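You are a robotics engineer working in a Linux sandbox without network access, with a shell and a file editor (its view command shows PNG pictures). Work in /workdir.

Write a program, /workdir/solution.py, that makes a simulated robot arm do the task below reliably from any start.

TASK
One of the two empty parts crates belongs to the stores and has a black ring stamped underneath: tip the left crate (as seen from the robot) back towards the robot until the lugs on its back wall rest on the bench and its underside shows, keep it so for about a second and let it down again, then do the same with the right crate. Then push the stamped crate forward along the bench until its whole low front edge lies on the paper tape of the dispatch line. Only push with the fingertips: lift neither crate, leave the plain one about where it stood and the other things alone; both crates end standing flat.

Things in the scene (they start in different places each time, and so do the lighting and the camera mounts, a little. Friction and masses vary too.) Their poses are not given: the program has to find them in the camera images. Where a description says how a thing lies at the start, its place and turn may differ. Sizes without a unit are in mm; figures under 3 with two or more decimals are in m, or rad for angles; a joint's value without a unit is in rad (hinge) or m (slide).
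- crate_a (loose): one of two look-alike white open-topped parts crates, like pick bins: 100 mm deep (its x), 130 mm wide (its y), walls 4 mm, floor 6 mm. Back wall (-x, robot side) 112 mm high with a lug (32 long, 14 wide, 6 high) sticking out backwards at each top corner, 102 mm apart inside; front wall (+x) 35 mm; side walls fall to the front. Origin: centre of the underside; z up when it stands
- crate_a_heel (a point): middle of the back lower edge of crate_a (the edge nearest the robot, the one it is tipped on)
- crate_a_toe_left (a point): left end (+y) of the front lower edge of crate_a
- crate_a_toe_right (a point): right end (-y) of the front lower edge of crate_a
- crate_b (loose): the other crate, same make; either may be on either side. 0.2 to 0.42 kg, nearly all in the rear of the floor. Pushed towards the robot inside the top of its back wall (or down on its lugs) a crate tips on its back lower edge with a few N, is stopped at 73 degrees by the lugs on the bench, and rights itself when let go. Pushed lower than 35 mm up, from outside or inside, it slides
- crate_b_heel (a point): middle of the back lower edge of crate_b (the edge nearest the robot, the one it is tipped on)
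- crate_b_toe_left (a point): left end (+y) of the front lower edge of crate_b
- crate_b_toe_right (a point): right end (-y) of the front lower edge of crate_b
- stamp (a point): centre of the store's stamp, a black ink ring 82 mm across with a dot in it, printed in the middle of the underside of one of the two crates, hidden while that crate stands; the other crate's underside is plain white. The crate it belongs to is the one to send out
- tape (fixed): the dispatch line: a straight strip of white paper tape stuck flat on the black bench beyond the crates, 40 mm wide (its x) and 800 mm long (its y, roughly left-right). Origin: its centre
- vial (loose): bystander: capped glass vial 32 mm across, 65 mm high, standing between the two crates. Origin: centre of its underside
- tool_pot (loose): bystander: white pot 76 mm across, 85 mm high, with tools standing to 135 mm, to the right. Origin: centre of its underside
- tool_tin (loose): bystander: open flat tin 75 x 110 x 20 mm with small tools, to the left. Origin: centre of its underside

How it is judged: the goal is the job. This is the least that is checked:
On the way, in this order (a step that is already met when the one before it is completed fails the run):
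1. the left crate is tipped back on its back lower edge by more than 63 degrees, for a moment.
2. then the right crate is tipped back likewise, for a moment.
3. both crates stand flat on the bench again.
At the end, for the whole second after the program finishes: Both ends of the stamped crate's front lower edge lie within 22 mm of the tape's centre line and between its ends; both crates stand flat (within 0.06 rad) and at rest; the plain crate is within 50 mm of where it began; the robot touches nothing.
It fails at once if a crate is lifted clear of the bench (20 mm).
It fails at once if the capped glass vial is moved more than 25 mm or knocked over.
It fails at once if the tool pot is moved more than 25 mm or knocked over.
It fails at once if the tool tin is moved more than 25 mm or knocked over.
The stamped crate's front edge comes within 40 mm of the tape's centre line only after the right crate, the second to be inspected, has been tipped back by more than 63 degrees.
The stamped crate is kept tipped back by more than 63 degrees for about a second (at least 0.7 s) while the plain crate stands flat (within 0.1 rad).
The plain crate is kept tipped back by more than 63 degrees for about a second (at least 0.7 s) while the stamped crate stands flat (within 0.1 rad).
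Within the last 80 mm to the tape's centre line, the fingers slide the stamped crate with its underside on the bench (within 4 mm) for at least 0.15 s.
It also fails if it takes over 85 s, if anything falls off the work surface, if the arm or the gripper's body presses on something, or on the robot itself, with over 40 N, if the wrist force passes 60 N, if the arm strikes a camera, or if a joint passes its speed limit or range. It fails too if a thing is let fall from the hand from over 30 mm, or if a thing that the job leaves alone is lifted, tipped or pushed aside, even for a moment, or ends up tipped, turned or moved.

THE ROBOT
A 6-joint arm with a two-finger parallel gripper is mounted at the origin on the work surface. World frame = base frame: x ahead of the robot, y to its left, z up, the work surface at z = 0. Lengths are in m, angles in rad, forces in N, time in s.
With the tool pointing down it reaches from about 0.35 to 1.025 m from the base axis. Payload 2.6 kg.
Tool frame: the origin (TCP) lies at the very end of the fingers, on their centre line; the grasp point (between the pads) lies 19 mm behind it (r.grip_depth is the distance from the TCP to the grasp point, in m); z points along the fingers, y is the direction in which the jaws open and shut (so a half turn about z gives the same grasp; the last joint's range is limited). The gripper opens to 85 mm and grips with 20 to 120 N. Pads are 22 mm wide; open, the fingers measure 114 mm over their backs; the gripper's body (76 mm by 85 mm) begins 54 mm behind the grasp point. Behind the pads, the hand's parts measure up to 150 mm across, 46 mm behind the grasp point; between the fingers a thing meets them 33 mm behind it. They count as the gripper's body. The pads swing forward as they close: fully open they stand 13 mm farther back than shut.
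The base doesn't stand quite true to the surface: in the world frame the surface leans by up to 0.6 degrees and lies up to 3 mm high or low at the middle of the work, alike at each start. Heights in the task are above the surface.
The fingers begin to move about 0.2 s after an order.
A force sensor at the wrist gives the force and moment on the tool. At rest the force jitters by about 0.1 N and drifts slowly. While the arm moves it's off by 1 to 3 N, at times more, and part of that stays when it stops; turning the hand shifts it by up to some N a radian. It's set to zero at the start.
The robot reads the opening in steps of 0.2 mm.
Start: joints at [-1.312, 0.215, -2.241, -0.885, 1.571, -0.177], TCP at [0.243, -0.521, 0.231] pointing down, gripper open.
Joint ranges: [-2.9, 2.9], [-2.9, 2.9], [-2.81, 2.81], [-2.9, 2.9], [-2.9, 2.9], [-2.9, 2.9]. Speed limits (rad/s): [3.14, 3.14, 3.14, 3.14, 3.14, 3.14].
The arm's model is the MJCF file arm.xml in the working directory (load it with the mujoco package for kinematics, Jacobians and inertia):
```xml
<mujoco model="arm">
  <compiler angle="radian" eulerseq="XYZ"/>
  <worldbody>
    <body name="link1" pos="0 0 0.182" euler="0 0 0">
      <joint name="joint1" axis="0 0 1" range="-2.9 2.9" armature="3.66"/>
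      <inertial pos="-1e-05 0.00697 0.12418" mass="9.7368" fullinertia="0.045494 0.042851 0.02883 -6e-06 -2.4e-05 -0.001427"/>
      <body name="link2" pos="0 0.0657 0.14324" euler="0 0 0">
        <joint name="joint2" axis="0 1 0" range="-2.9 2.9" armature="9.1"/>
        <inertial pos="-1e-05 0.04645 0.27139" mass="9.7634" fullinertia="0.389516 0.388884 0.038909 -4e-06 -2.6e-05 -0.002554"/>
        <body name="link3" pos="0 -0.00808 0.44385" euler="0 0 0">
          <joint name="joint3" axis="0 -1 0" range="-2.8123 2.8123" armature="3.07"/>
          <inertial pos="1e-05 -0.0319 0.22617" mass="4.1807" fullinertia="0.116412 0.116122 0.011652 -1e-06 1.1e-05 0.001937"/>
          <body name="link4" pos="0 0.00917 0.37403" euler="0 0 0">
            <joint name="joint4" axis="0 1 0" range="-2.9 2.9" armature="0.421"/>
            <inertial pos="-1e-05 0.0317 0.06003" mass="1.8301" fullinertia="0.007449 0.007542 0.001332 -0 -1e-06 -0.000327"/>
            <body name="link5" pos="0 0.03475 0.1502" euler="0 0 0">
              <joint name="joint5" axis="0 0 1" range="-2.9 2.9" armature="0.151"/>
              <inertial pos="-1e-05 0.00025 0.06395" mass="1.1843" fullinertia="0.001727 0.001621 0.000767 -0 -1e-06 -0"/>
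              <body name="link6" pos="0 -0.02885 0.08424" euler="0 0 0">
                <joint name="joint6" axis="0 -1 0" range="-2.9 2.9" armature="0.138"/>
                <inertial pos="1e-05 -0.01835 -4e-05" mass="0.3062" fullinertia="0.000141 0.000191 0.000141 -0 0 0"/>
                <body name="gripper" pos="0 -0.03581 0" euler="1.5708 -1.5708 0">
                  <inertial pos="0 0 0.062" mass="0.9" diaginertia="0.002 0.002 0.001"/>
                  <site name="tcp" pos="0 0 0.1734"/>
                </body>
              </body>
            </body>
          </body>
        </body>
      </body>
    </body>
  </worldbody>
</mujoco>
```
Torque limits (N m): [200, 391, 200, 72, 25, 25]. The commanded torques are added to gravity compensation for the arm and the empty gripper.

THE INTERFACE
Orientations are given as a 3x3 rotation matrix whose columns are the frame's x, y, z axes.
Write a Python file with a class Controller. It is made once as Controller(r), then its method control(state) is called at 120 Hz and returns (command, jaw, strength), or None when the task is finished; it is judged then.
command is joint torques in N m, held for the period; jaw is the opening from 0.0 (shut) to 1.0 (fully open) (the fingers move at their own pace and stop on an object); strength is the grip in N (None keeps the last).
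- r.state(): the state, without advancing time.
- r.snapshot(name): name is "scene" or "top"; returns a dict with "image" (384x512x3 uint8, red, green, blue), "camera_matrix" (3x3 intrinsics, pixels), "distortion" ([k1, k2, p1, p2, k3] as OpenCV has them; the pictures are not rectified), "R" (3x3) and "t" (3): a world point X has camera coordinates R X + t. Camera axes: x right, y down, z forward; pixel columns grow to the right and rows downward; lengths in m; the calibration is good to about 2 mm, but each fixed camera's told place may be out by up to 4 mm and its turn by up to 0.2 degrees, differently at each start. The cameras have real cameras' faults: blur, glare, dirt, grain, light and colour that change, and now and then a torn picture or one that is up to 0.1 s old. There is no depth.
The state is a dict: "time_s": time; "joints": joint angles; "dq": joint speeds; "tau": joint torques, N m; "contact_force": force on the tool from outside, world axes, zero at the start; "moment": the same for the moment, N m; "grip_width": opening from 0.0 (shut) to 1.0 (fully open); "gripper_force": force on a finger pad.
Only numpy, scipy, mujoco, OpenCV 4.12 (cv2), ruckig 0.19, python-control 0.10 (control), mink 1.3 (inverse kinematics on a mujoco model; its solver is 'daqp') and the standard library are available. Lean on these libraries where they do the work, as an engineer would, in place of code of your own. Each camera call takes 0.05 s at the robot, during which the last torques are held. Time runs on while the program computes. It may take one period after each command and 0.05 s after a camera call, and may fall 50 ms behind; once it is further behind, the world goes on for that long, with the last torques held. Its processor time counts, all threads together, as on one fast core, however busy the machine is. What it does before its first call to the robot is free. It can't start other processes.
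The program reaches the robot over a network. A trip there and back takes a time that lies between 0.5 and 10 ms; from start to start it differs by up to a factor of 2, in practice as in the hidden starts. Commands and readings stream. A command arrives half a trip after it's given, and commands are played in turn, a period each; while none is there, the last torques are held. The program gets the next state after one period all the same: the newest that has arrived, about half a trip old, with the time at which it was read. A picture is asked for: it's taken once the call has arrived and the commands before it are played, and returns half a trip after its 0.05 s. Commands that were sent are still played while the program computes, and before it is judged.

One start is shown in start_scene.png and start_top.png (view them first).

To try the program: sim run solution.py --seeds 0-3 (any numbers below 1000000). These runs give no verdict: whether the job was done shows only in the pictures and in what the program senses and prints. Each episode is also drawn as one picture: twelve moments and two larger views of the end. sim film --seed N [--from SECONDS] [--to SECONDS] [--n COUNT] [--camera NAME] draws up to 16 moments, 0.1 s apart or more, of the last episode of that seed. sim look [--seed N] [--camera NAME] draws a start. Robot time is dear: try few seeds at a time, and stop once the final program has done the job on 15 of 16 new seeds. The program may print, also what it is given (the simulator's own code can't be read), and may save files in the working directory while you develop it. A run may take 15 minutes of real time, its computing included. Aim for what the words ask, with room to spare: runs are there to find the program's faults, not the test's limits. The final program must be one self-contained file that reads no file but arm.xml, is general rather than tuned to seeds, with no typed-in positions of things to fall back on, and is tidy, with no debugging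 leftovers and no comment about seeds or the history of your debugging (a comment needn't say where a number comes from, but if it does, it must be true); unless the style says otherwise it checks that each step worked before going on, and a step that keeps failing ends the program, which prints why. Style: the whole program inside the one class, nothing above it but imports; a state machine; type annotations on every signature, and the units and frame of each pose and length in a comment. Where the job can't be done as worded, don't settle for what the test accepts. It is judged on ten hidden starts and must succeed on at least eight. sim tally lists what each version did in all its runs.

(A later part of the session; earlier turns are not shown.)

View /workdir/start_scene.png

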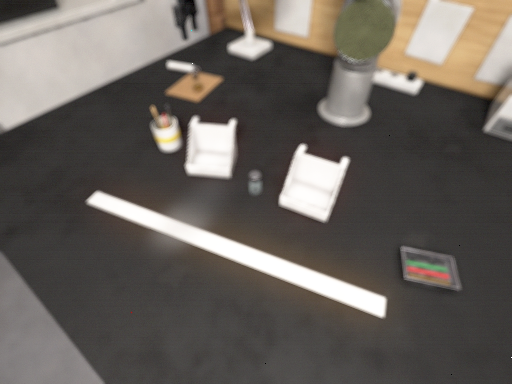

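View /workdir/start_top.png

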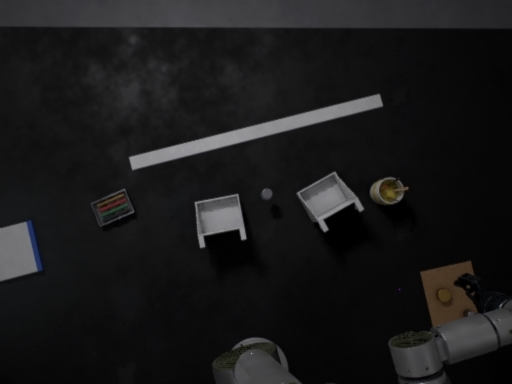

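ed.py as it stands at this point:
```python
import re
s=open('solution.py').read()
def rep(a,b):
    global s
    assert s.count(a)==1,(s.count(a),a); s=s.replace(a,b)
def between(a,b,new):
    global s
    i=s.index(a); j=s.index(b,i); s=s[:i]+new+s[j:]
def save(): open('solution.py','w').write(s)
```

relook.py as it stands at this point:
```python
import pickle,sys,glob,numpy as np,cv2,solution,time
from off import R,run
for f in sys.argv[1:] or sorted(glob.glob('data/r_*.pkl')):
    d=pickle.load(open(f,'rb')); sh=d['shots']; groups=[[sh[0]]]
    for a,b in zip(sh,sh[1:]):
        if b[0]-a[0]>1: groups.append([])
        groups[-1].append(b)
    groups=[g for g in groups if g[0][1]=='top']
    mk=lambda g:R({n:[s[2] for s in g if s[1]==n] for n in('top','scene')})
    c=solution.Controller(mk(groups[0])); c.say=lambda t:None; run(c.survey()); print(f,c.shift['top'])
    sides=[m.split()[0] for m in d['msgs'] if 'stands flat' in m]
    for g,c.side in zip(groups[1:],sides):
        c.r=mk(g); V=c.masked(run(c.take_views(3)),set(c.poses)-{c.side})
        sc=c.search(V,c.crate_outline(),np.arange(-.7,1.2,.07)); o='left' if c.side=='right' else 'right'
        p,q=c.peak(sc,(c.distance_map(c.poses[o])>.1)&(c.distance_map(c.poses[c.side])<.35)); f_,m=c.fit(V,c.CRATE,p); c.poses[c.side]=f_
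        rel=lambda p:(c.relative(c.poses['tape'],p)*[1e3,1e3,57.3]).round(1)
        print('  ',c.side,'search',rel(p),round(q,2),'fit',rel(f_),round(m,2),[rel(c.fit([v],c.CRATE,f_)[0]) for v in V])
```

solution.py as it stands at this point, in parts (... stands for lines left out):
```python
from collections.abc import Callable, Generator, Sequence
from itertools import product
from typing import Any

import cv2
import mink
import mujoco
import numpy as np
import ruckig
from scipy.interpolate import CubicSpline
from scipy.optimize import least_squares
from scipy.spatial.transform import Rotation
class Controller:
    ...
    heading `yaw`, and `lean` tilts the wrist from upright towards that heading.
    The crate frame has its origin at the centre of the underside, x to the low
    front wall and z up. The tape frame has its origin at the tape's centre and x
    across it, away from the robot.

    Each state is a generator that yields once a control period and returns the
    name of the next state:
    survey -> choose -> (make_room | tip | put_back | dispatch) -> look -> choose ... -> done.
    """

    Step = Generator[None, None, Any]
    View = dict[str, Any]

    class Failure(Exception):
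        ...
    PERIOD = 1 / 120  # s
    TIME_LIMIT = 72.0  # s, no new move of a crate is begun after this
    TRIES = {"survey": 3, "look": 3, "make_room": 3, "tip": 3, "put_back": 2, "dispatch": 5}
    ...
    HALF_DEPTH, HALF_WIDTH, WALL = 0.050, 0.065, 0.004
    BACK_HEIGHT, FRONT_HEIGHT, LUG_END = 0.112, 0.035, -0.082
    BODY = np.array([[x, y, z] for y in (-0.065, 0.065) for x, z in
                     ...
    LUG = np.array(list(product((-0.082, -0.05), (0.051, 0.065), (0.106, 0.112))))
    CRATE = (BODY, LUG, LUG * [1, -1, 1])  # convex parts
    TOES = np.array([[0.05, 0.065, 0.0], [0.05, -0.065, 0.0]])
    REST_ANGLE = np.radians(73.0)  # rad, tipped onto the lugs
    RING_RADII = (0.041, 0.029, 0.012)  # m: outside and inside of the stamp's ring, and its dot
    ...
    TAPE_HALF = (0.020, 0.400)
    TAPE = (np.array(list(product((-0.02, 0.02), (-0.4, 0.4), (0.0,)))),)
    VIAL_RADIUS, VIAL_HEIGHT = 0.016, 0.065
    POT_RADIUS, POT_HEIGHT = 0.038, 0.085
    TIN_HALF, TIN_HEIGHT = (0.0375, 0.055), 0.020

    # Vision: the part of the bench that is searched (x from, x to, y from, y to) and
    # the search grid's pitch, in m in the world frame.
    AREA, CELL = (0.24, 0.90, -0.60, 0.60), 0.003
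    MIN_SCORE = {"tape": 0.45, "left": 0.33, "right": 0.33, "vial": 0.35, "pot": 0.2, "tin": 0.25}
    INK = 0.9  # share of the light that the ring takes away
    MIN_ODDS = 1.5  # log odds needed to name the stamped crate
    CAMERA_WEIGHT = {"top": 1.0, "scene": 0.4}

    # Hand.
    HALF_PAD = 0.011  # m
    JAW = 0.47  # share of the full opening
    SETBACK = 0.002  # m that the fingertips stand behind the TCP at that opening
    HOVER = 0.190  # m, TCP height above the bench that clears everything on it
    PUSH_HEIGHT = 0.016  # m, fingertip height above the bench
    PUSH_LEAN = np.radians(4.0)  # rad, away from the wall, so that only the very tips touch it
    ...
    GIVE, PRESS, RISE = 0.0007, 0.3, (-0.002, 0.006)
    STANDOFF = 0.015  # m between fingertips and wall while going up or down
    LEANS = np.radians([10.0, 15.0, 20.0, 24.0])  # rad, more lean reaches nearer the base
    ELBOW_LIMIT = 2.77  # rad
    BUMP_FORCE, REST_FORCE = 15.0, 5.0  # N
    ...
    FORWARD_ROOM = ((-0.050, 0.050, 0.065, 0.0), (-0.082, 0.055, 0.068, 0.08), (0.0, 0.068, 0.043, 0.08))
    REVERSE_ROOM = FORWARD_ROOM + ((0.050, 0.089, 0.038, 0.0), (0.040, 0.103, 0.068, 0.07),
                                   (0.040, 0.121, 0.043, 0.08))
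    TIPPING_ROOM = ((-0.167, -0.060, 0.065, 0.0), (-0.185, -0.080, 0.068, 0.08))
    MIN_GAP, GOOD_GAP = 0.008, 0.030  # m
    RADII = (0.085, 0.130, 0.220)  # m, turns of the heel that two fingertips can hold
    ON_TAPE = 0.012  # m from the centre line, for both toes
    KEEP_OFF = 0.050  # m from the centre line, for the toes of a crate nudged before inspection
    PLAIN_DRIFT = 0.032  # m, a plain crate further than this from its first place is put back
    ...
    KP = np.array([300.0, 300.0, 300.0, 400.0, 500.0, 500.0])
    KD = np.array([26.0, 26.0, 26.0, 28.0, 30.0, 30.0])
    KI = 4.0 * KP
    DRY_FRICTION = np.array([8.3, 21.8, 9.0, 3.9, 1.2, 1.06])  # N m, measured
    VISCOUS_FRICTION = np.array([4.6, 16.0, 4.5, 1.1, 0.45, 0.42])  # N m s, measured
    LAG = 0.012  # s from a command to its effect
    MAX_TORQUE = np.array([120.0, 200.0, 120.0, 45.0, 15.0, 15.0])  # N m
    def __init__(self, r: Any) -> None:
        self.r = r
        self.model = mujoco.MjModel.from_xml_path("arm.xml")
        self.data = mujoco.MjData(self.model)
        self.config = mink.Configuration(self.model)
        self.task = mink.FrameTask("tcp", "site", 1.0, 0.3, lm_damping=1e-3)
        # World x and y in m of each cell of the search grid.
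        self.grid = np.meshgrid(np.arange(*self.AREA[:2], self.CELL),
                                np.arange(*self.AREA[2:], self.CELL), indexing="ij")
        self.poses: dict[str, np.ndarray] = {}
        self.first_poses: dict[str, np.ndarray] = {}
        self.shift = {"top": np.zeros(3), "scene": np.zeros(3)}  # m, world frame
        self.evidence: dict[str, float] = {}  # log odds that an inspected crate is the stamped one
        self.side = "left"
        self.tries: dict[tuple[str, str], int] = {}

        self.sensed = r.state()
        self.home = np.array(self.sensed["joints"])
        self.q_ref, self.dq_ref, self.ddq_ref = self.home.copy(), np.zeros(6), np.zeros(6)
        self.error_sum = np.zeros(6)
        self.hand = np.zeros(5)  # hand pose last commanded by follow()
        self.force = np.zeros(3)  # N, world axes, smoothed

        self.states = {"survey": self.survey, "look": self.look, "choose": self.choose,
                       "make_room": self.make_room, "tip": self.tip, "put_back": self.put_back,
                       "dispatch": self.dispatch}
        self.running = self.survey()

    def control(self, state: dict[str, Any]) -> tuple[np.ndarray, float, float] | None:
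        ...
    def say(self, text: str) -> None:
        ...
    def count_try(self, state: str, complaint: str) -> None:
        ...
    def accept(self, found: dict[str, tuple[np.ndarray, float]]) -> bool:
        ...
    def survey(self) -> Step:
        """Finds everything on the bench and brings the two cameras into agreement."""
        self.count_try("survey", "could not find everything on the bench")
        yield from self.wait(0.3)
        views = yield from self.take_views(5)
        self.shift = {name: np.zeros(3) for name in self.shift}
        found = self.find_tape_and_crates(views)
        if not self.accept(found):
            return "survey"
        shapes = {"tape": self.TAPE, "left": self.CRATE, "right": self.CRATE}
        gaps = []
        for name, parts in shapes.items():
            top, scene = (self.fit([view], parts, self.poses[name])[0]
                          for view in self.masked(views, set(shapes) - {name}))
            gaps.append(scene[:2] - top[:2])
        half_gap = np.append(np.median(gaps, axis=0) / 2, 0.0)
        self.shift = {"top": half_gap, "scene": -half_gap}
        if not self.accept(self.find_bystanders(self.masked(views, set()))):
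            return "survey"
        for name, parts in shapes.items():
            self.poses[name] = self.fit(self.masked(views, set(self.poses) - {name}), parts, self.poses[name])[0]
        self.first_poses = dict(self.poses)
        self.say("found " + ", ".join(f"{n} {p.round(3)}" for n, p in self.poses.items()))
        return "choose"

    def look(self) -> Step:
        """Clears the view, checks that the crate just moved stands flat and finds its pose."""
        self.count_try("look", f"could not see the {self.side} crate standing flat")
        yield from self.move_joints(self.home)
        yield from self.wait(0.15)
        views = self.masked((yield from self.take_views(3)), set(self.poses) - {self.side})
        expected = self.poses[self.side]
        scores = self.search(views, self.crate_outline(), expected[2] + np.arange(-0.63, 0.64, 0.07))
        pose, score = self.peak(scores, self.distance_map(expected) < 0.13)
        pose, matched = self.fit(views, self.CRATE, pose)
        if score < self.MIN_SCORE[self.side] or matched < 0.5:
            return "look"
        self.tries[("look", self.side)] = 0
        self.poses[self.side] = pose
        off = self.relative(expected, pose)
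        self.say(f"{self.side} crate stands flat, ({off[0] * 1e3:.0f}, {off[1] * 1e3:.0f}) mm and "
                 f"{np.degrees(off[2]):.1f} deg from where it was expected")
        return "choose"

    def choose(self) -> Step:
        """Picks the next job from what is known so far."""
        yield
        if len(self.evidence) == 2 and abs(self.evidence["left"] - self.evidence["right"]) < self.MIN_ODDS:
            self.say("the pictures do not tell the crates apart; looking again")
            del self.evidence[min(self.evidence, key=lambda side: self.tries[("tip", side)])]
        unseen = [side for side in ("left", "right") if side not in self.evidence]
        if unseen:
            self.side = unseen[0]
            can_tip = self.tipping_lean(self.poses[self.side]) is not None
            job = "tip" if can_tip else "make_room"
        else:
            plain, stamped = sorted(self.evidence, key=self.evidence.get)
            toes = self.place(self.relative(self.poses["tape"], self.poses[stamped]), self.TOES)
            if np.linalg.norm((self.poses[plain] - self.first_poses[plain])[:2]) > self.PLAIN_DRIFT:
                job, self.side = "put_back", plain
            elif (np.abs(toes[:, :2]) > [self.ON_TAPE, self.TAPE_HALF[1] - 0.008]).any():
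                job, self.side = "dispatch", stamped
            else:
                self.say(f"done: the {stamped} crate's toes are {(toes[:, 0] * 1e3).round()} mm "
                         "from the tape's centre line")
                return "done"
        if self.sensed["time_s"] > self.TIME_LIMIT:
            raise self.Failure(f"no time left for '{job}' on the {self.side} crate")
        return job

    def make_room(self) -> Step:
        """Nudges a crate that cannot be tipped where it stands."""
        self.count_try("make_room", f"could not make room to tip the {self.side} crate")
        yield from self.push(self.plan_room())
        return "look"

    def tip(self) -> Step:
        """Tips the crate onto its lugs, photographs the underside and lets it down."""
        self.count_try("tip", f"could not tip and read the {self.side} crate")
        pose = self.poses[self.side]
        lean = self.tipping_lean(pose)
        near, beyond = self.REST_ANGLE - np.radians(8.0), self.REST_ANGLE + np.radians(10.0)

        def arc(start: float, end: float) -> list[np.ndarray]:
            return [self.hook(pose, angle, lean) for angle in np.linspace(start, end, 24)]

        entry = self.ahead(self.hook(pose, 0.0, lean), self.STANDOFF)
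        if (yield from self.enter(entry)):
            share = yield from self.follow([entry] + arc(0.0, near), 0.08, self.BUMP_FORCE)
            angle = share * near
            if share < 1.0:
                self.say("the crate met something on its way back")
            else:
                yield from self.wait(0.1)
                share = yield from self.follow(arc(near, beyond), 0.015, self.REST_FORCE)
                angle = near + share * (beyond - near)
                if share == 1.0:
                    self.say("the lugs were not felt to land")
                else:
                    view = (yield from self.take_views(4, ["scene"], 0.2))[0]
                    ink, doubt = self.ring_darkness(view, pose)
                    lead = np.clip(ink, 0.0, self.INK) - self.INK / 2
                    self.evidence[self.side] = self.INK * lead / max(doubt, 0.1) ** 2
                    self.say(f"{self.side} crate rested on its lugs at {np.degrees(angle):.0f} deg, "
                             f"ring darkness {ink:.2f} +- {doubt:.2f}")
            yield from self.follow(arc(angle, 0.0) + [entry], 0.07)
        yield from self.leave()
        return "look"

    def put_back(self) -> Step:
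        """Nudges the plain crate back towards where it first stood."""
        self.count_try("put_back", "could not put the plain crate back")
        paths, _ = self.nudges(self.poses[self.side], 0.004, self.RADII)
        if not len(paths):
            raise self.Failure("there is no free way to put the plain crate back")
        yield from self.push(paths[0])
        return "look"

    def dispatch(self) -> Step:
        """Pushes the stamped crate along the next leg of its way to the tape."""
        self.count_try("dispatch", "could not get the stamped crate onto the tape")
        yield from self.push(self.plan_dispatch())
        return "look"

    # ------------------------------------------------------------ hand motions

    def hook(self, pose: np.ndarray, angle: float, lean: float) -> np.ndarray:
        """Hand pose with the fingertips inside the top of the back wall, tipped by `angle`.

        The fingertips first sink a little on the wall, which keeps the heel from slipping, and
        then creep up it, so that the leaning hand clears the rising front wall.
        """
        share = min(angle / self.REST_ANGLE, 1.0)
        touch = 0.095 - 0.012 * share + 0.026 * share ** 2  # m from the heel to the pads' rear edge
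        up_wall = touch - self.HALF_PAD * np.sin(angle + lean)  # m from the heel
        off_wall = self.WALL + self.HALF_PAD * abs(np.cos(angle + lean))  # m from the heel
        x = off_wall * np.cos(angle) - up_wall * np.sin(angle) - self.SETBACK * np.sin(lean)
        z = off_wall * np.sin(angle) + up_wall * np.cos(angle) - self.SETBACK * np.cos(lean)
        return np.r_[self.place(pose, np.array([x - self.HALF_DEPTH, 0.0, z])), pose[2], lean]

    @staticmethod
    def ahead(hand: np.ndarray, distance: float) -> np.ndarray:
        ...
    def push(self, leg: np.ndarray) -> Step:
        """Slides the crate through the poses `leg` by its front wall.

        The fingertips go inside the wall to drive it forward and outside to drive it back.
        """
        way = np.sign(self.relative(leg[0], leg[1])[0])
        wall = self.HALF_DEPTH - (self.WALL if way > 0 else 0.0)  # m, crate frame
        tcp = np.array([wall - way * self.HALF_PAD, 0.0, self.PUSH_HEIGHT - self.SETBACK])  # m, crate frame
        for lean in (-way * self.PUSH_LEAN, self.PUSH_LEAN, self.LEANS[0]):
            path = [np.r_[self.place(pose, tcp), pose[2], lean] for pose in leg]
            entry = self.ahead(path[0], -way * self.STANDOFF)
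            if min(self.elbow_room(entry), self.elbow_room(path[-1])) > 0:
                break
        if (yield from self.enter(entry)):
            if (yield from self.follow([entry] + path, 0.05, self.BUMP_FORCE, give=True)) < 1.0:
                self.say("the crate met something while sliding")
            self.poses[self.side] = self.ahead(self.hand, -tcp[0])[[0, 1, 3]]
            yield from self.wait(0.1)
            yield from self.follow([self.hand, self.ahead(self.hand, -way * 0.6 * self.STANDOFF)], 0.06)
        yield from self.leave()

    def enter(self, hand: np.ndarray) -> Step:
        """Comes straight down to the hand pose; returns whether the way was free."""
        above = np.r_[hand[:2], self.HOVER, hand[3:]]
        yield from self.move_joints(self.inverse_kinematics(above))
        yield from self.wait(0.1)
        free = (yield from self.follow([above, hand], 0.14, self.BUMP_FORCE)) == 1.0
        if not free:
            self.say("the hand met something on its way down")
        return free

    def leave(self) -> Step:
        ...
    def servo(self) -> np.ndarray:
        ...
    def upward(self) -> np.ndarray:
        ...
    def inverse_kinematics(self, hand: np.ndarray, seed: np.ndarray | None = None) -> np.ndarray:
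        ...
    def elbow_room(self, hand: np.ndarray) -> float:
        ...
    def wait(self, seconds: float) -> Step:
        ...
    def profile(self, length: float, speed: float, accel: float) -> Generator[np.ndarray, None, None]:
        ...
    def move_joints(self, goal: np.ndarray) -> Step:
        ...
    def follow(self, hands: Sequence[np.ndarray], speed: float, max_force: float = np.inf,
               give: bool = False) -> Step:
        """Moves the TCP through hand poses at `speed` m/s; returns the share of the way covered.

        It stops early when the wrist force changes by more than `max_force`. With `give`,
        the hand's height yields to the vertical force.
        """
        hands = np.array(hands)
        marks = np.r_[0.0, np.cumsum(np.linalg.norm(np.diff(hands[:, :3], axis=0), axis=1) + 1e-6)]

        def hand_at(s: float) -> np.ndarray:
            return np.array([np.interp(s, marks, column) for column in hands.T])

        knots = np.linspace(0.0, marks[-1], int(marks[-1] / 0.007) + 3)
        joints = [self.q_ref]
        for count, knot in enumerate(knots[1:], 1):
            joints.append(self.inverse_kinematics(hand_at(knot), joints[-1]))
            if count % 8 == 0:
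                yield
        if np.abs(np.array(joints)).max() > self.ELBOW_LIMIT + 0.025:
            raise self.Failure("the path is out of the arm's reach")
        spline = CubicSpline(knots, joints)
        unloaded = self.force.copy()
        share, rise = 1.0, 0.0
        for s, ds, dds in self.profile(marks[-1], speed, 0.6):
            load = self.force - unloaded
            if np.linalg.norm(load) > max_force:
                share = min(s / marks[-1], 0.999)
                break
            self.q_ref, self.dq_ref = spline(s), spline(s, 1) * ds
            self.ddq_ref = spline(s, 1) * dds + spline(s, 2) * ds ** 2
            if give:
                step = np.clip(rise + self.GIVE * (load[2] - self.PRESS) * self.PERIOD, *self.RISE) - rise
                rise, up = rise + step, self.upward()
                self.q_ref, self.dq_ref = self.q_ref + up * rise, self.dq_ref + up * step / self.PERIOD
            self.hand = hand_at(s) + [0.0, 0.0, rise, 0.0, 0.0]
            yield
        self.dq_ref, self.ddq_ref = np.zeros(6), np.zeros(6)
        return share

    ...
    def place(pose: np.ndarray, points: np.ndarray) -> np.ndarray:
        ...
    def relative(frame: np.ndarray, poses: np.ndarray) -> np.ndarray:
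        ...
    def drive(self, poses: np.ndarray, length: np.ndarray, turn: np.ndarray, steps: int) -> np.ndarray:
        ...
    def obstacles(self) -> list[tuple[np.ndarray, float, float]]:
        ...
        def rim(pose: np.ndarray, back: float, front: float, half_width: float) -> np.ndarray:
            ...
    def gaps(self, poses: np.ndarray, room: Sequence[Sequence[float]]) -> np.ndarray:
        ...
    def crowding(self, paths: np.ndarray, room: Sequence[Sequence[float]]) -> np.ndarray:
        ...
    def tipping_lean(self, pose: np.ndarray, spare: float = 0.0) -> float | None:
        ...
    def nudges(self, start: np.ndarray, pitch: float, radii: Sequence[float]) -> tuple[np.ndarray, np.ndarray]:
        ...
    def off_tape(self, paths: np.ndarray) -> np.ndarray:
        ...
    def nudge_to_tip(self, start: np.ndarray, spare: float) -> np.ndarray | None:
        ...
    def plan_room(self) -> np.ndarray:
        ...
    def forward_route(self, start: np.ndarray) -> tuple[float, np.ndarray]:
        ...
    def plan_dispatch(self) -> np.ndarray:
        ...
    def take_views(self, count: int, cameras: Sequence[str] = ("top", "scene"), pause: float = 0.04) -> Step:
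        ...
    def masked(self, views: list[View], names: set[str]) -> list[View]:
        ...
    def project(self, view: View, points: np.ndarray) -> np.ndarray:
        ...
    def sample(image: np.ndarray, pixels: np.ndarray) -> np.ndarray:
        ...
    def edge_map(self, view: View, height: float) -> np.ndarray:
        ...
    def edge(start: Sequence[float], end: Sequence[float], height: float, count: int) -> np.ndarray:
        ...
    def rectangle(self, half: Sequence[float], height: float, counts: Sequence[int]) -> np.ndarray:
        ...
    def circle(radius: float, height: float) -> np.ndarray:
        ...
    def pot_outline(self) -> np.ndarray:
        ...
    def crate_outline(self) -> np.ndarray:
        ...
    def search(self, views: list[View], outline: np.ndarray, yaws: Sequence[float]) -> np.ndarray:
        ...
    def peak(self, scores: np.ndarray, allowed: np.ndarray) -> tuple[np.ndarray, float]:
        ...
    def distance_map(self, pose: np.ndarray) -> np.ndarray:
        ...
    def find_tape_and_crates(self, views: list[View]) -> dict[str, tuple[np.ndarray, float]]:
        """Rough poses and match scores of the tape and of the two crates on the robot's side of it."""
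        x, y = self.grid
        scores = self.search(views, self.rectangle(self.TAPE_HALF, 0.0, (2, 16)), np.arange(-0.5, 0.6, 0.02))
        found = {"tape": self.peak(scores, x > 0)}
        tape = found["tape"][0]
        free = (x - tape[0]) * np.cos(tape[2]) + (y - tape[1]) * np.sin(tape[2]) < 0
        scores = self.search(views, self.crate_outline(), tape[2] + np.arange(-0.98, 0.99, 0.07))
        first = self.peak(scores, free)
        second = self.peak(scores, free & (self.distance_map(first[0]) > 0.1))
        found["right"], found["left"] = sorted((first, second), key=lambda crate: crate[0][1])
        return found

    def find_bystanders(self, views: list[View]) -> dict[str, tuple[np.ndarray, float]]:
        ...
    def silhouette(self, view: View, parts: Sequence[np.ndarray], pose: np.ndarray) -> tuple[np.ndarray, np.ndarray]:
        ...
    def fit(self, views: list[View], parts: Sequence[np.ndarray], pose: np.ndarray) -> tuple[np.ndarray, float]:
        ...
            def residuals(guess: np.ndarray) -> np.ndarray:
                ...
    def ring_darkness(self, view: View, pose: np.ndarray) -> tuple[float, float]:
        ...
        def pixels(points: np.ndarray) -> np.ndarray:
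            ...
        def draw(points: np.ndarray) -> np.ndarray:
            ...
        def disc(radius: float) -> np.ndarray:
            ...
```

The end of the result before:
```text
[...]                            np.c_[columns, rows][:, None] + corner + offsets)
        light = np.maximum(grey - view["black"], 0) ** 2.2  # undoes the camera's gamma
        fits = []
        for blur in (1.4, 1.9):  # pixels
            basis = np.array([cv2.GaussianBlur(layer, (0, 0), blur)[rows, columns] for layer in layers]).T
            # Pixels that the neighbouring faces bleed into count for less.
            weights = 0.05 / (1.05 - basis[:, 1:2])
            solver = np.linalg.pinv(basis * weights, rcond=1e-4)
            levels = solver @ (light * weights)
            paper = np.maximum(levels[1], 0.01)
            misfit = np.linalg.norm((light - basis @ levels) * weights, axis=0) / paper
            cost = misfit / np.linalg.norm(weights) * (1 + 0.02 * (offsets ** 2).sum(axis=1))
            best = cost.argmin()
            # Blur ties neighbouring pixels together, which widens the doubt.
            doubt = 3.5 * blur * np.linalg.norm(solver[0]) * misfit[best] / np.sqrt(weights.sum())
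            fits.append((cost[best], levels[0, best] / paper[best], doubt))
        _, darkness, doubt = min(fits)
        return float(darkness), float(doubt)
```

```bash
cd /workdir; cat > e8.py <<'E'
from ed import *
rep('Callable, Generator','Generator')
rep('"left": 0.33, "right": 0.33,','"left": 0.3, "right": 0.3,')
rep('''    INK = 0.9''','''    MIN_FIT = 0.5  # share of a silhouette's edge points that must fit
    INK = 0.9''')
between('        found = self.find_tape_and_crates','        self.first_poses = dict','''        if not self.accept(self.find_tape_and_crates(views)):
            return "survey"
        shapes = {"tape": self.TAPE, "left": self.CRATE, "right": self.CRATE}
        gaps = []  # m, world frame, from the top camera's estimate to the scene camera's
        for name, parts in shapes.items():
            (top, top_fit), (scene, scene_fit) = (self.fit([view], parts, self.poses[name])
                                                  for view in self.masked(views, set(shapes) - {name}))
            if min(top_fit, scene_fit) > self.MIN_FIT:
                gaps.append(scene[:2] - top[:2])
        if gaps:
            half_gap = np.append(np.median(gaps, axis=0) / 2, 0.0)
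            self.shift = {"top": half_gap, "scene": -half_gap}
        if not self.accept(self.find_bystanders(self.masked(views, set()))):
            return "survey"
        for name, parts in shapes.items():
            others = set(self.poses) - {name}
            self.poses[name], fitted = self.fit(self.masked(views, others), parts, self.poses[name])
            if fitted < self.MIN_FIT:
                self.say(f"the outline does not fit: {name}")
                return "survey"
''')
between('        pose, score = self.peak(scores, self.distance_map(expected)','            return "look"','''        pose, _ = self.peak(scores, self.distance_map(expected) < 0.13)
        pose, fitted = self.fit(views, self.CRATE, pose)
        if fitted < self.MIN_FIT:
''')
rep('''            del self.evidence[min(self.evidence, key=lambda side: self.tries[("tip", side)])]
''','''            del self.evidence["left" if self.side == "right" else "right"]
''')
between('            if np.linalg.norm((self.poses[plain]','            else:\n                self.say(f"done','''            if (np.abs(toes[:, :2]) > [self.ON_TAPE, self.TAPE_HALF[1] - 0.008]).any():
                job, self.side = "dispatch", stamped
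            elif np.linalg.norm((self.poses[plain] - self.first_poses[plain])[:2]) > self.PLAIN_DRIFT:
                job, self.side = "put_back", plain
''')
between('        near, beyond =','    def put_back','''        # Hand poses a degree apart, from beside the upright wall to well past the landing.
        rest = round(np.degrees(self.REST_ANGLE))
        swing = np.array([self.hook(pose, np.radians(degree), lean) for degree in range(rest + 11)])
        entry, near = self.ahead(swing[0], self.STANDOFF), rest - 8

        def degree_reached() -> int:
            return int(np.linalg.norm(swing[:, :3] - self.hand[:3], axis=1).argmin())

        if (yield from self.enter(entry)):
            if not (yield from self.follow([entry, *swing[:near + 1]], 0.08, self.BUMP_FORCE)):
                self.say("the crate met something on its way back")
            else:
                yield from self.wait(0.1)
                if (yield from self.follow(swing[near:], 0.015, self.REST_FORCE)):
                    self.say("the lugs were not felt to land")
                else:
                    self.say(f"{self.side} crate rests on its lugs at {degree_reached()} deg")
                    yield from self.read_underside()
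            yield from self.follow([self.hand, *swing[:degree_reached()][::-1], entry], 0.07)
        yield from self.leave()
        return "look"

''')
rep('''    # ------------------------------------------------------------ hand motions

''','''    # ------------------------------------------------------------ hand motions

    def read_underside(self) -> Step:
        """Holds the tipped crate for a second and weighs what the scene camera sees underneath."""
        view = (yield from self.take_views(4, ["scene"], 0.2))[0]
        ink, doubt = self.ring_darkness(view, self.poses[self.side])
        lead = np.clip(ink, 0.0, self.INK) - self.INK / 2
        self.evidence[self.side] = self.INK * lead / max(doubt, 0.1) ** 2
        self.say(f"ring darkness {ink:.2f} +- {doubt:.2f}")

''')
rep('''            if (yield from self.follow([entry] + path, 0.05, self.BUMP_FORCE, give=True)) < 1.0:''','''            if not (yield from self.follow([entry, *path], 0.05, self.BUMP_FORCE, give=True)):''')
rep('free = (yield from self.follow([above, hand], 0.14, self.BUMP_FORCE)) == 1.0','free = yield from self.follow([above, hand], 0.14, self.BUMP_FORCE)')
rep('returns the share of the way covered','returns whether it got to the end')
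rep('share, rise = 1.0, 0.0','arrived, rise = True, 0.0')
rep('share = min(s / marks[-1], 0.999)','arrived = False')
rep('        return share\n','        return arrived\n')
rep('''sorted((first, second), key=lambda crate: crate[0][1])''','''(first, second) if first[0][1] < second[0][1] else (second, first)''')
rep('''        self.side = "left"
''','''        self.side = "left"  # the crate being worked on
''')
rep('''        self.poses: dict[str, np.ndarray] = {}
        self.first_poses: dict[str, np.ndarray] = {}
        self.shift = {"top": np.zeros(3), "scene": np.zeros(3)}  # m, world frame
''','''        self.poses: dict[str, np.ndarray] = {}  # (m, m, rad), world frame, as last seen
        self.first_poses: dict[str, np.ndarray] = {}  # (m, m, rad), world frame, at the start
        self.shift = {"top": np.zeros(3), "scene": np.zeros(3)}  # m, world frame, added to each camera's place
''')
rep('''        self.hand = np.zeros(5)  # hand pose last commanded by follow()''','''        self.hand = np.zeros(5)  # (m, m, m, rad, rad), world frame, hand pose last commanded''')
save()
E
python e8.py; sed -i 's/survey -> choose -> (make_room | tip | put_back | dispatch)/survey -> choose -> (make_room | tip | dispatch | put_back)/' solution.py; sed -n '/def hook/,/def take_views/p' solution.py; python relook.py | grep -o "fit \[.*\] [0-9.]* \[" | awk '{print $(NF-1)}' | sort -n | head -3
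```

```bash
cd /workdir; cat solution.py devtail.py > dev.py; sim run dev.py --seeds 20,10 2>&1 | grep -v "printed"
```

```text
    def hook(self, pose: np.ndarray, angle: float, lean: float) -> np.ndarray:
        """Hand pose with the fingertips inside the top of the back wall, tipped by `angle`.

        The fingertips first sink a little on the wall, which keeps the heel from slipping, and
        then creep up it, so that the leaning hand clears the rising front wall.
        """
        share = min(angle / self.REST_ANGLE, 1.0)
        touch = 0.095 - 0.012 * share + 0.026 * share ** 2  # m from the heel to the pads' rear edge
        up_wall = touch - self.HALF_PAD * np.sin(angle + lean)  # m from the heel
        off_wall = self.WALL + self.HALF_PAD * abs(np.cos(angle + lean))  # m from the heel
        x = off_wall * np.cos(angle) - up_wall * np.sin(angle) - self.SETBACK * np.sin(lean)
        z = off_wall * np.sin(angle) + up_wall * np.cos(angle) - self.SETBACK * np.cos(lean)
        return np.r_[self.place(pose, np.array([x - self.HALF_DEPTH, 0.0, z])), pose[2], lean]

    @staticmethod
    def ahead(hand: np.ndarray, distance: float) -> np.ndarray:
        """The hand pose `distance` m further along its heading."""
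        return hand + distance * np.array([np.cos(hand[3]), np.sin(hand[3]), 0.0, 0.0, 0.0])

    def push(self, leg: np.ndarray) -> Step:
        """Slides the crate through the poses `leg` by its front wall.

        The fingertips go inside the wall to drive it forward and outside to drive it back.
        """
        way = np.sign(self.relative(leg[0], leg[1])[0])
        wall = self.HALF_DEPTH - (self.WALL if way > 0 else 0.0)  # m, crate frame
        tcp = np.array([wall - way * self.HALF_PAD, 0.0, self.PUSH_HEIGHT - self.SETBACK])  # m, crate frame
        for lean in (-way * self.PUSH_LEAN, self.PUSH_LEAN, self.LEANS[0]):
            path = [np.r_[self.place(pose, tcp), pose[2], lean] for pose in leg]
            entry = self.ahead(path[0], -way * self.STANDOFF)
            if min(self.elbow_room(entry), self.elbow_room(path[-1])) > 0:
                break
        if (yield from self.enter(entry)):
            if not (yield from self.follow([entry, *path], 0.05, self.BUMP_FORCE, give=True)):
                self.say("the crate met something while sliding")
            self.poses[self.side] = self.ahead(self.hand, -tcp[0])[[0, 1, 3]]
            yield from self.wait(0.1)
            yield from self.follow([self.hand, self.ahead(self.hand, -way * 0.6 * self.STANDOFF)], 0.06)
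        yield from self.leave()

    def enter(self, hand: np.ndarray) -> Step:
        """Comes straight down to the hand pose; returns whether the way was free."""
        above = np.r_[hand[:2], self.HOVER, hand[3:]]
        yield from self.move_joints(self.inverse_kinematics(above))
        yield from self.wait(0.1)
        free = yield from self.follow([above, hand], 0.14, self.BUMP_FORCE)
        if not free:
            self.say("the hand met something on its way down")
        return free

    def leave(self) -> Step:
        """Goes straight up until clear of everything."""
        yield from self.follow([self.hand, np.r_[self.hand[:2], self.HOVER + 0.005, self.hand[3:]]], 0.2)

    # ------------------------------------------------------------- arm control

    def servo(self) -> np.ndarray:
        """Computed-torque tracking of the joint reference, in N m."""
        q, dq = np.asarray(self.sensed["joints"]), np.asarray(self.sensed["dq"])
        error, moving = self.q_ref - q, self.dq_ref.any()
        if moving:
            self.error_sum = np.clip(self.error_sum + error * self.PERIOD, -0.01, 0.01)
        self.data.qpos[:], self.data.qvel[:] = q, 0.0
        mujoco.mj_forward(self.model, self.data)
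        gravity = self.data.qfrc_bias.copy()
        self.data.qvel[:] = self.dq_ref
        self.data.qacc[:] = (self.ddq_ref + self.KP * error + self.KD * (self.dq_ref - dq)
                             + self.KI * self.error_sum)
        mujoco.mj_inverse(self.model, self.data)
        speed = self.dq_ref + self.LAG * self.ddq_ref + (2.0 * error if moving else 0.0)
        friction = self.DRY_FRICTION * np.tanh(speed / 0.002) + self.VISCOUS_FRICTION * speed
        return np.clip(self.data.qfrc_inverse - gravity + friction, -self.MAX_TORQUE, self.MAX_TORQUE)

    def upward(self) -> np.ndarray:
        """Joint motion in rad per m that raises the hand without turning it."""
        jacobian = np.zeros((6, 6))
        mujoco.mj_jacSite(self.model, self.data, jacobian[:3], jacobian[3:], self.model.site("tcp").id)
        return np.linalg.solve(jacobian, np.eye(6)[2])

    def inverse_kinematics(self, hand: np.ndarray, seed: np.ndarray | None = None) -> np.ndarray:
        """Joint angles for a hand pose, on the same branch as the start unless seeded."""
        turn = Rotation.from_euler("ZYX", [hand[3], hand[4], np.pi]).as_matrix()
        self.task.set_target(mink.SE3.from_rotation_and_translation(mink.SO3.from_matrix(turn), hand[:3]))
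        if seed is None:
            bearing = np.arctan2(hand[1], hand[0])
            seed = np.r_[bearing, self.home[1:5], bearing - hand[3]]
        self.config.update(seed)
        for _ in range(25):
            step = mink.solve_ik(self.config, [self.task], 1.0, "daqp", 1e-6, limits=[])
            self.config.integrate_inplace(step / max(1.0, np.abs(step).max() / 0.3), 1.0)
            if np.abs(step).max() < 2e-3:
                break
        return self.config.q

    def elbow_room(self, hand: np.ndarray) -> float:
        """How much further in rad the elbow may fold at a hand pose; it limits reach near the base."""
        return self.ELBOW_LIMIT - abs(self.inverse_kinematics(hand)[2])

    def wait(self, seconds: float) -> Step:
        for _ in range(round(seconds / self.PERIOD)):
            yield

    def profile(self, length: float, speed: float, accel: float) -> Generator[np.ndarray, None, None]:
        """(position, speed, acceleration) of a jerk-limited run over `length`, a period apart."""
        request = ruckig.InputParameter(1)
        request.target_position = [length]
        request.max_velocity, request.max_acceleration, request.max_jerk = [speed], [accel], [6 * accel]
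        trajectory = ruckig.Trajectory(1)
        ruckig.Ruckig(1).calculate(request, trajectory)
        for time in np.arange(0.0, trajectory.duration + self.PERIOD, self.PERIOD):
            yield np.ravel(trajectory.at_time(min(time, trajectory.duration)))

    def move_joints(self, goal: np.ndarray) -> Step:
        """Moves along a straight line in joint space."""
        start, length = self.q_ref, max(np.abs(goal - self.q_ref).max(), 1e-6)
        direction = (goal - start) / length
        for s, ds, dds in self.profile(length, 1.5, 3.5):
            self.q_ref, self.dq_ref, self.ddq_ref = start + direction * s, direction * ds, direction * dds
            yield
        self.dq_ref, self.ddq_ref = np.zeros(6), np.zeros(6)

    def follow(self, hands: Sequence[np.ndarray], speed: float, max_force: float = np.inf,
               give: bool = False) -> Step:
        """Moves the TCP through hand poses at `speed` m/s; returns whether it got to the end.

        It stops early when the wrist force changes by more than `max_force`. With `give`,
        the hand's height yields to the vertical force.
        """
        hands = np.array(hands)
        marks = np.r_[0.0, np.cumsum(np.linalg.norm(np.diff(hands[:, :3], axis=0), axis=1) + 1e-6)]

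        def hand_at(s: float) -> np.ndarray:
            return np.array([np.interp(s, marks, column) for column in hands.T])

        knots = np.linspace(0.0, marks[-1], int(marks[-1] / 0.007) + 3)
        joints = [self.q_ref]
        for count, knot in enumerate(knots[1:], 1):
            joints.append(self.inverse_kinematics(hand_at(knot), joints[-1]))
            if count % 8 == 0:
                yield
        if np.abs(np.array(joints)).max() > self.ELBOW_LIMIT + 0.025:
            raise self.Failure("the path is out of the arm's reach")
        spline = CubicSpline(knots, joints)
        unloaded = self.force.copy()
        arrived, rise = True, 0.0
        for s, ds, dds in self.profile(marks[-1], speed, 0.6):
            load = self.force - unloaded
            if np.linalg.norm(load) > max_force:
                arrived = False
                break
            self.q_ref, self.dq_ref = spline(s), spline(s, 1) * ds
            self.ddq_ref = spline(s, 1) * dds + spline(s, 2) * ds ** 2
            if give:
                step = np.clip(rise + self.GIVE * (load[2] - self.PRESS) * self.PERIOD, *self.RISE) - rise
                rise, up = rise + step, self.upward()
                self.q_ref, self.dq_ref = self.q_ref + up * rise, self.dq_ref + up * step / self.PERIOD
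            self.hand = hand_at(s) + [0.0, 0.0, rise, 0.0, 0.0]
            yield
        self.dq_ref, self.ddq_ref = np.zeros(6), np.zeros(6)
        return arrived

    # ---------------------------------------------------------------- planning

    @staticmethod
    def place(pose: np.ndarray, points: np.ndarray) -> np.ndarray:
        """3-D points given in the frame of `pose`, in the frame that `pose` is given in."""
        c, s = np.cos(pose[2]), np.sin(pose[2])
        return points @ np.array([[c, s, 0.0], [-s, c, 0.0], [0.0, 0.0, 1.0]]) + [pose[0], pose[1], 0.0]

    @staticmethod
    def relative(frame: np.ndarray, poses: np.ndarray) -> np.ndarray:
        """World poses in the frame of the pose `frame`."""
        c, s = np.cos(frame[2]), np.sin(frame[2])
        return (poses - frame) @ np.array([[c, -s, 0.0], [s, c, 0.0], [0.0, 0.0, 1.0]])

    def drive(self, poses: np.ndarray, length: np.ndarray, turn: np.ndarray, steps: int) -> np.ndarray:
        """Crate poses [path, step] as each heel runs `length` m on an arc that turns by `turn`."""
        share = np.arange(1, steps + 1) / steps
        x, y, yaw = (column[:, None] for column in poses.T)
        length, turn = length[:, None] * share, turn[:, None] * share
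        chord = length * np.sinc(turn / (2 * np.pi))
        return np.stack([
            x + chord * np.cos(yaw + turn / 2) + self.HALF_DEPTH * (np.cos(yaw + turn) - np.cos(yaw)),
            y + chord * np.sin(yaw + turn / 2) + self.HALF_DEPTH * (np.sin(yaw + turn) - np.sin(yaw)),
            yaw + turn], axis=-1)

    def obstacles(self) -> list[tuple[np.ndarray, float, float]]:
        """What the present crate must miss: (world points, radius round them, height), in m."""

        def rim(pose: np.ndarray, back: float, front: float, half_width: float) -> np.ndarray:
            xs, ys = np.linspace(back, front, 9), np.linspace(-half_width, half_width, 9)
            return self.place(pose, np.array([[x, y, 0.0] for x, y in product(xs, ys)
                                              if x in xs[[0, -1]] or y in ys[[0, -1]]]))

        other = self.poses["right" if self.side == "left" else "left"]
        return [(self.poses["vial"][None], self.VIAL_RADIUS, self.VIAL_HEIGHT),
                (self.poses["pot"][None], self.POT_RADIUS, self.POT_HEIGHT),
                (rim(self.poses["tin"], -self.TIN_HALF[0], *self.TIN_HALF), 0.0, self.TIN_HEIGHT),
                (rim(other, self.LUG_END, self.HALF_DEPTH, self.HALF_WIDTH), 0.0, self.BACK_HEIGHT)]

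    def gaps(self, poses: np.ndarray, room: Sequence[Sequence[float]]) -> np.ndarray:
        """Distances in m [..., obstacle] from the boxes `room` at each crate pose to each obstacle."""
        x, y, yaw = np.moveaxis(poses.astype(np.float32), -1, 0)
        c, s = np.cos(yaw), np.sin(yaw)
        gaps = []
        for points, radius, height in self.obstacles():
            least = np.full(x.shape, np.inf, np.float32)
            for point_x, point_y, _ in points.tolist():
                dx, dy = point_x - x, point_y - y
                ahead, aside = dx * c + dy * s, np.abs(dy * c - dx * s)
                for back, front, half_width, lowest in room:
                    if lowest < height:
                        along = np.maximum(np.maximum(back - ahead, ahead - front), 0)
                        least = np.minimum(least, along ** 2 + np.maximum(aside - half_width, 0) ** 2)
            gaps.append(np.sqrt(least) - radius)
        return np.stack(gaps, axis=-1)

    def crowding(self, paths: np.ndarray, room: Sequence[Sequence[float]]) -> np.ndarray:
        """About 1 for each thing that a path all but grazes; infinite if it comes too close."""
        gaps = self.gaps(paths, room)
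        at_present = self.gaps(self.poses[self.side], self.FORWARD_ROOM)
        allowed = np.minimum(self.MIN_GAP, at_present - 0.2 * np.abs(at_present))
        squeeze = np.clip(1 - gaps / self.GOOD_GAP, 0, None) ** 2
        cost = (squeeze.max(axis=1) + squeeze.mean(axis=1)).sum(axis=1)
        return np.where((gaps < allowed).any(axis=(1, 2)), np.inf, cost)

    def tipping_lean(self, pose: np.ndarray, spare: float = 0.0) -> float | None:
        """Least lean of the hand that tips a crate at `pose`, or None without room or reach.

        `spare` is extra room and reach to ask for, in m.
        """
        if self.gaps(pose, self.TIPPING_ROOM).min() < self.MIN_GAP + spare:
            return None
        for lean in self.LEANS:
            hand = self.ahead(self.hook(pose, self.REST_ANGLE, lean), -spare)
            if self.elbow_room(hand) > (0.0 if lean == self.LEANS[-1] else 0.03):
                return float(lean)
        return None

    def nudges(self, start: np.ndarray, pitch: float, radii: Sequence[float]) -> tuple[np.ndarray, np.ndarray]:
        """Short free arcs [path, step] from `start`, forward and back, `pitch` m apart in length.

        They come with their crowding, and those that end nearest the crate's first place come first.
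        """
        bends = [0.0] + [sign / radius for radius in radii for sign in (-1, 1)]
        lengths = np.arange(max(pitch, 0.008), 0.115, pitch)
        length, bend = np.array(list(product(np.r_[lengths, -lengths], bends))).T
        starts = np.tile(start, (len(length), 1))
        paths = np.concatenate([starts[:, None], self.drive(starts, length, length * bend, 12)], axis=1)
        crowding = np.r_[self.crowding(paths[length > 0], self.FORWARD_ROOM),
                         self.crowding(paths[length < 0], self.REVERSE_ROOM)]
        drift = np.linalg.norm(paths[:, -1, :2] - self.first_poses[self.side][:2], axis=1)
        order = np.argsort(drift + 0.02 * crowding)[:np.isfinite(crowding).sum()]
        return paths[order], crowding[order]

    def off_tape(self, paths: np.ndarray) -> np.ndarray:
        """Those paths that keep the toes off the tape, or at least no nearer to it than at first."""
        poses = np.concatenate([np.broadcast_to(self.first_poses[self.side], (len(paths), 1, 3)), paths], axis=1)
        x, _, yaw = np.moveaxis(self.relative(self.poses["tape"], poses), -1, 0)
        nearer_toe = x + self.HALF_DEPTH * np.cos(yaw) + self.HALF_WIDTH * np.abs(np.sin(yaw))
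        return paths[nearer_toe[:, 2:].max(axis=1) <= np.maximum(nearer_toe[:, 0], -self.KEEP_OFF)]

    def nudge_to_tip(self, start: np.ndarray, spare: float) -> np.ndarray | None:
        """Crate poses along the least nudge from `start` that lets the crate be tipped, if any does."""
        paths = self.off_tape(self.nudges(start, 0.004, self.RADII)[0])
        roomy = self.gaps(paths[:, -1], self.TIPPING_ROOM).min(axis=1) > self.MIN_GAP + spare
        return next((path for path in paths[roomy] if self.tipping_lean(path[-1], spare) is not None), None)

    def plan_room(self) -> np.ndarray:
        """Crate poses along the nudge that makes room to tip it, or the first of two that do."""
        start = self.poses[self.side]
        for spare in (0.007, 0.003):
            path = self.nudge_to_tip(start, spare)
            if path is not None:
                return path
        for path in self.off_tape(self.nudges(start, 0.01, self.RADII[:1])[0]):
            if self.nudge_to_tip(path[-1], 0.007) is not None:
                return path
        raise self.Failure(f"there is no room to tip the {self.side} crate")

    def forward_route(self, start: np.ndarray) -> tuple[float, np.ndarray]:
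        """Cost and crate poses of the best turn, run, turn, run from `start` onto the tape."""
        tape = self.poses["tape"]
        heading = start[2] - tape[2]
        swing, run, radius, skew = np.array(list(product(
            np.r_[heading, np.radians(np.arange(-75, 76, 5))], (0, 0.015, 0.03, 0.05, 0.08, 0.12, 0.17),
            self.RADII, np.radians([-4.0, 0.0, 4.0])))).T
        turns = swing - heading, skew - swing
        first = self.drive(np.tile(start, (len(run), 1)), radius * np.abs(turns[0]), turns[0], 10)
        second = self.drive(first[:, -1], run, 0 * run, 6)
        third = self.drive(second[:, -1], radius * np.abs(turns[1]), turns[1], 10)
        rest = -self.relative(tape, third[:, -1])[:, 0] / np.cos(skew) - self.HALF_DEPTH
        last = self.drive(third[:, -1], np.maximum(rest, 0), 0 * run, 8)
        paths = np.concatenate([first, second, third, last], axis=1)
        turned = np.abs(turns[0]) + np.abs(turns[1])
        miss = np.maximum(-rest, 0) + self.HALF_WIDTH * np.abs(skew)  # m, the worse toe
        to_end = self.TAPE_HALF[1] - self.HALF_WIDTH - np.abs(self.relative(tape, last[:, -1])[:, 1])
        cost = (radius * turned + run + np.maximum(rest, 0) + turned * (0.03 + 0.004 / radius)
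                + 20 * miss + 8 * np.maximum(self.GOOD_GAP - to_end, 0))
        usable = np.flatnonzero((miss < 0.75 * self.ON_TAPE) & (to_end > 0.014))
        if not len(usable):
            return np.inf, paths[0]
        cost = cost[usable] + 0.5 * self.crowding(paths[usable], self.FORWARD_ROOM)
        return float(cost.min()), np.vstack([start, paths[usable[cost.argmin()]]])

    def plan_dispatch(self) -> np.ndarray:
        """Crate poses of the next leg to the tape; it backs up first if there is no way ahead."""
        start = self.poses[self.side]
        cost, route = self.forward_route(start)
        if np.isfinite(cost):
            return route[np.r_[True, np.abs(np.diff(route, axis=0)).sum(axis=1) > 1e-6]]
        paths, crowding = self.nudges(start, 0.018, self.RADII[:1])
        costs = [0.5 * crowded + np.linalg.norm(path[-1, :2] - start[:2]) + self.forward_route(path[-1])[0]
                 if self.relative(start, path[1])[0] < 0 else np.inf for path, crowded in zip(paths, crowding)]
        if not np.isfinite(costs).any():
            raise self.Failure("there is no free way to the tape")
        return paths[np.argmin(costs)]

    # ------------------------------------------------------------------ vision

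    def take_views(self, count: int, cameras: Sequence[str] = ("top", "scene"), pause: float = 0.04) -> Step:
0.83
0.9
0.91
```

```text
seed 20: ran (47.4 s, 1.05 s of it while the program computed)
  peaks (forces smoothed over 0.04 s; joint_speed as a share of its limit): {'wrist_N': 10.31, 'joint_speed': 0.48}
    [  1.3 s] found tape [ 0.706 -0.004  0.248], right [ 0.471 -0.175  0.394], left [0.545 0.19  0.921], vial [0.51  0.006 0.   ], pot [ 0.585 -0.453  0.   ], tin [ 0.537  0.387 -0.35 ]
    [ 10.6 s] left crate stands flat, (-2, -1) mm and -0.0 deg from where it was expected
    [ 16.7 s] left crate rests on its lugs at 74 deg
    [ 17.8 s] ring darkness 0.93 +- 0.80
    [ 23.6 s] left crate stands flat, (-1, 0) mm and -0.1 deg from where it was expected
    [ 29.4 s] right crate rests on its lugs at 75 deg
    [ 30.4 s] ring darkness 0.01 +- 0.12
    [ 35.8 s] right crate stands flat, (-0, 0) mm and -0.2 deg from where it was expected
    [ 45.9 s] left crate stands flat, (-2, 1) mm and 0.2 deg from where it was expected
    [ 46.1 s] done: the left crate's toes are [-2. -2.] mm from the tape's centre line
    saved 545_190
seed 10: ran (47.02 s, 0.92 s of it while the program computed)
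  peaks (forces smoothed over 0.04 s; joint_speed as a share of its limit): {'wrist_N': 9.63, 'joint_speed': 0.48}
    [  1.4 s] found tape [ 0.732 -0.009  0.188], right [ 0.562 -0.227  0.547], left [0.614 0.173 0.459], vial [0.579 0.018 0.   ], pot [ 0.516 -0.381  0.   ], tin [0.45  0.393 0.15 ]
    [  7.8 s] left crate rests on its lugs at 74 deg
    [  8.9 s] ring darkness -0.02 +- 0.21
    [ 14.7 s] left crate stands flat, (-0, -0) mm and -0.1 deg from where it was expected
    [ 22.9 s] right crate stands flat, (-1, 0) mm and 0.1 deg from where it was expected
    [ 28.8 s] right crate rests on its lugs at 75 deg
    [ 29.8 s] ring darkness 1.05 +- 0.26
    [ 35.2 s] right crate stands flat, (-0, 0) mm and -0.1 deg from where it was expected
    [ 45.5 s] right crate stands flat, (-1, 0) mm and -0.2 deg from where it was expected
    [ 45.7 s] done: the right crate's toes are [-1. -2.] mm from the tape's centre line
    saved 614_173
seed 10 drawn, picture: /workdir/pics/film_27_10.png
seed 20 drawn, picture: /workdir/pics/film_27_20.png
2 run
```

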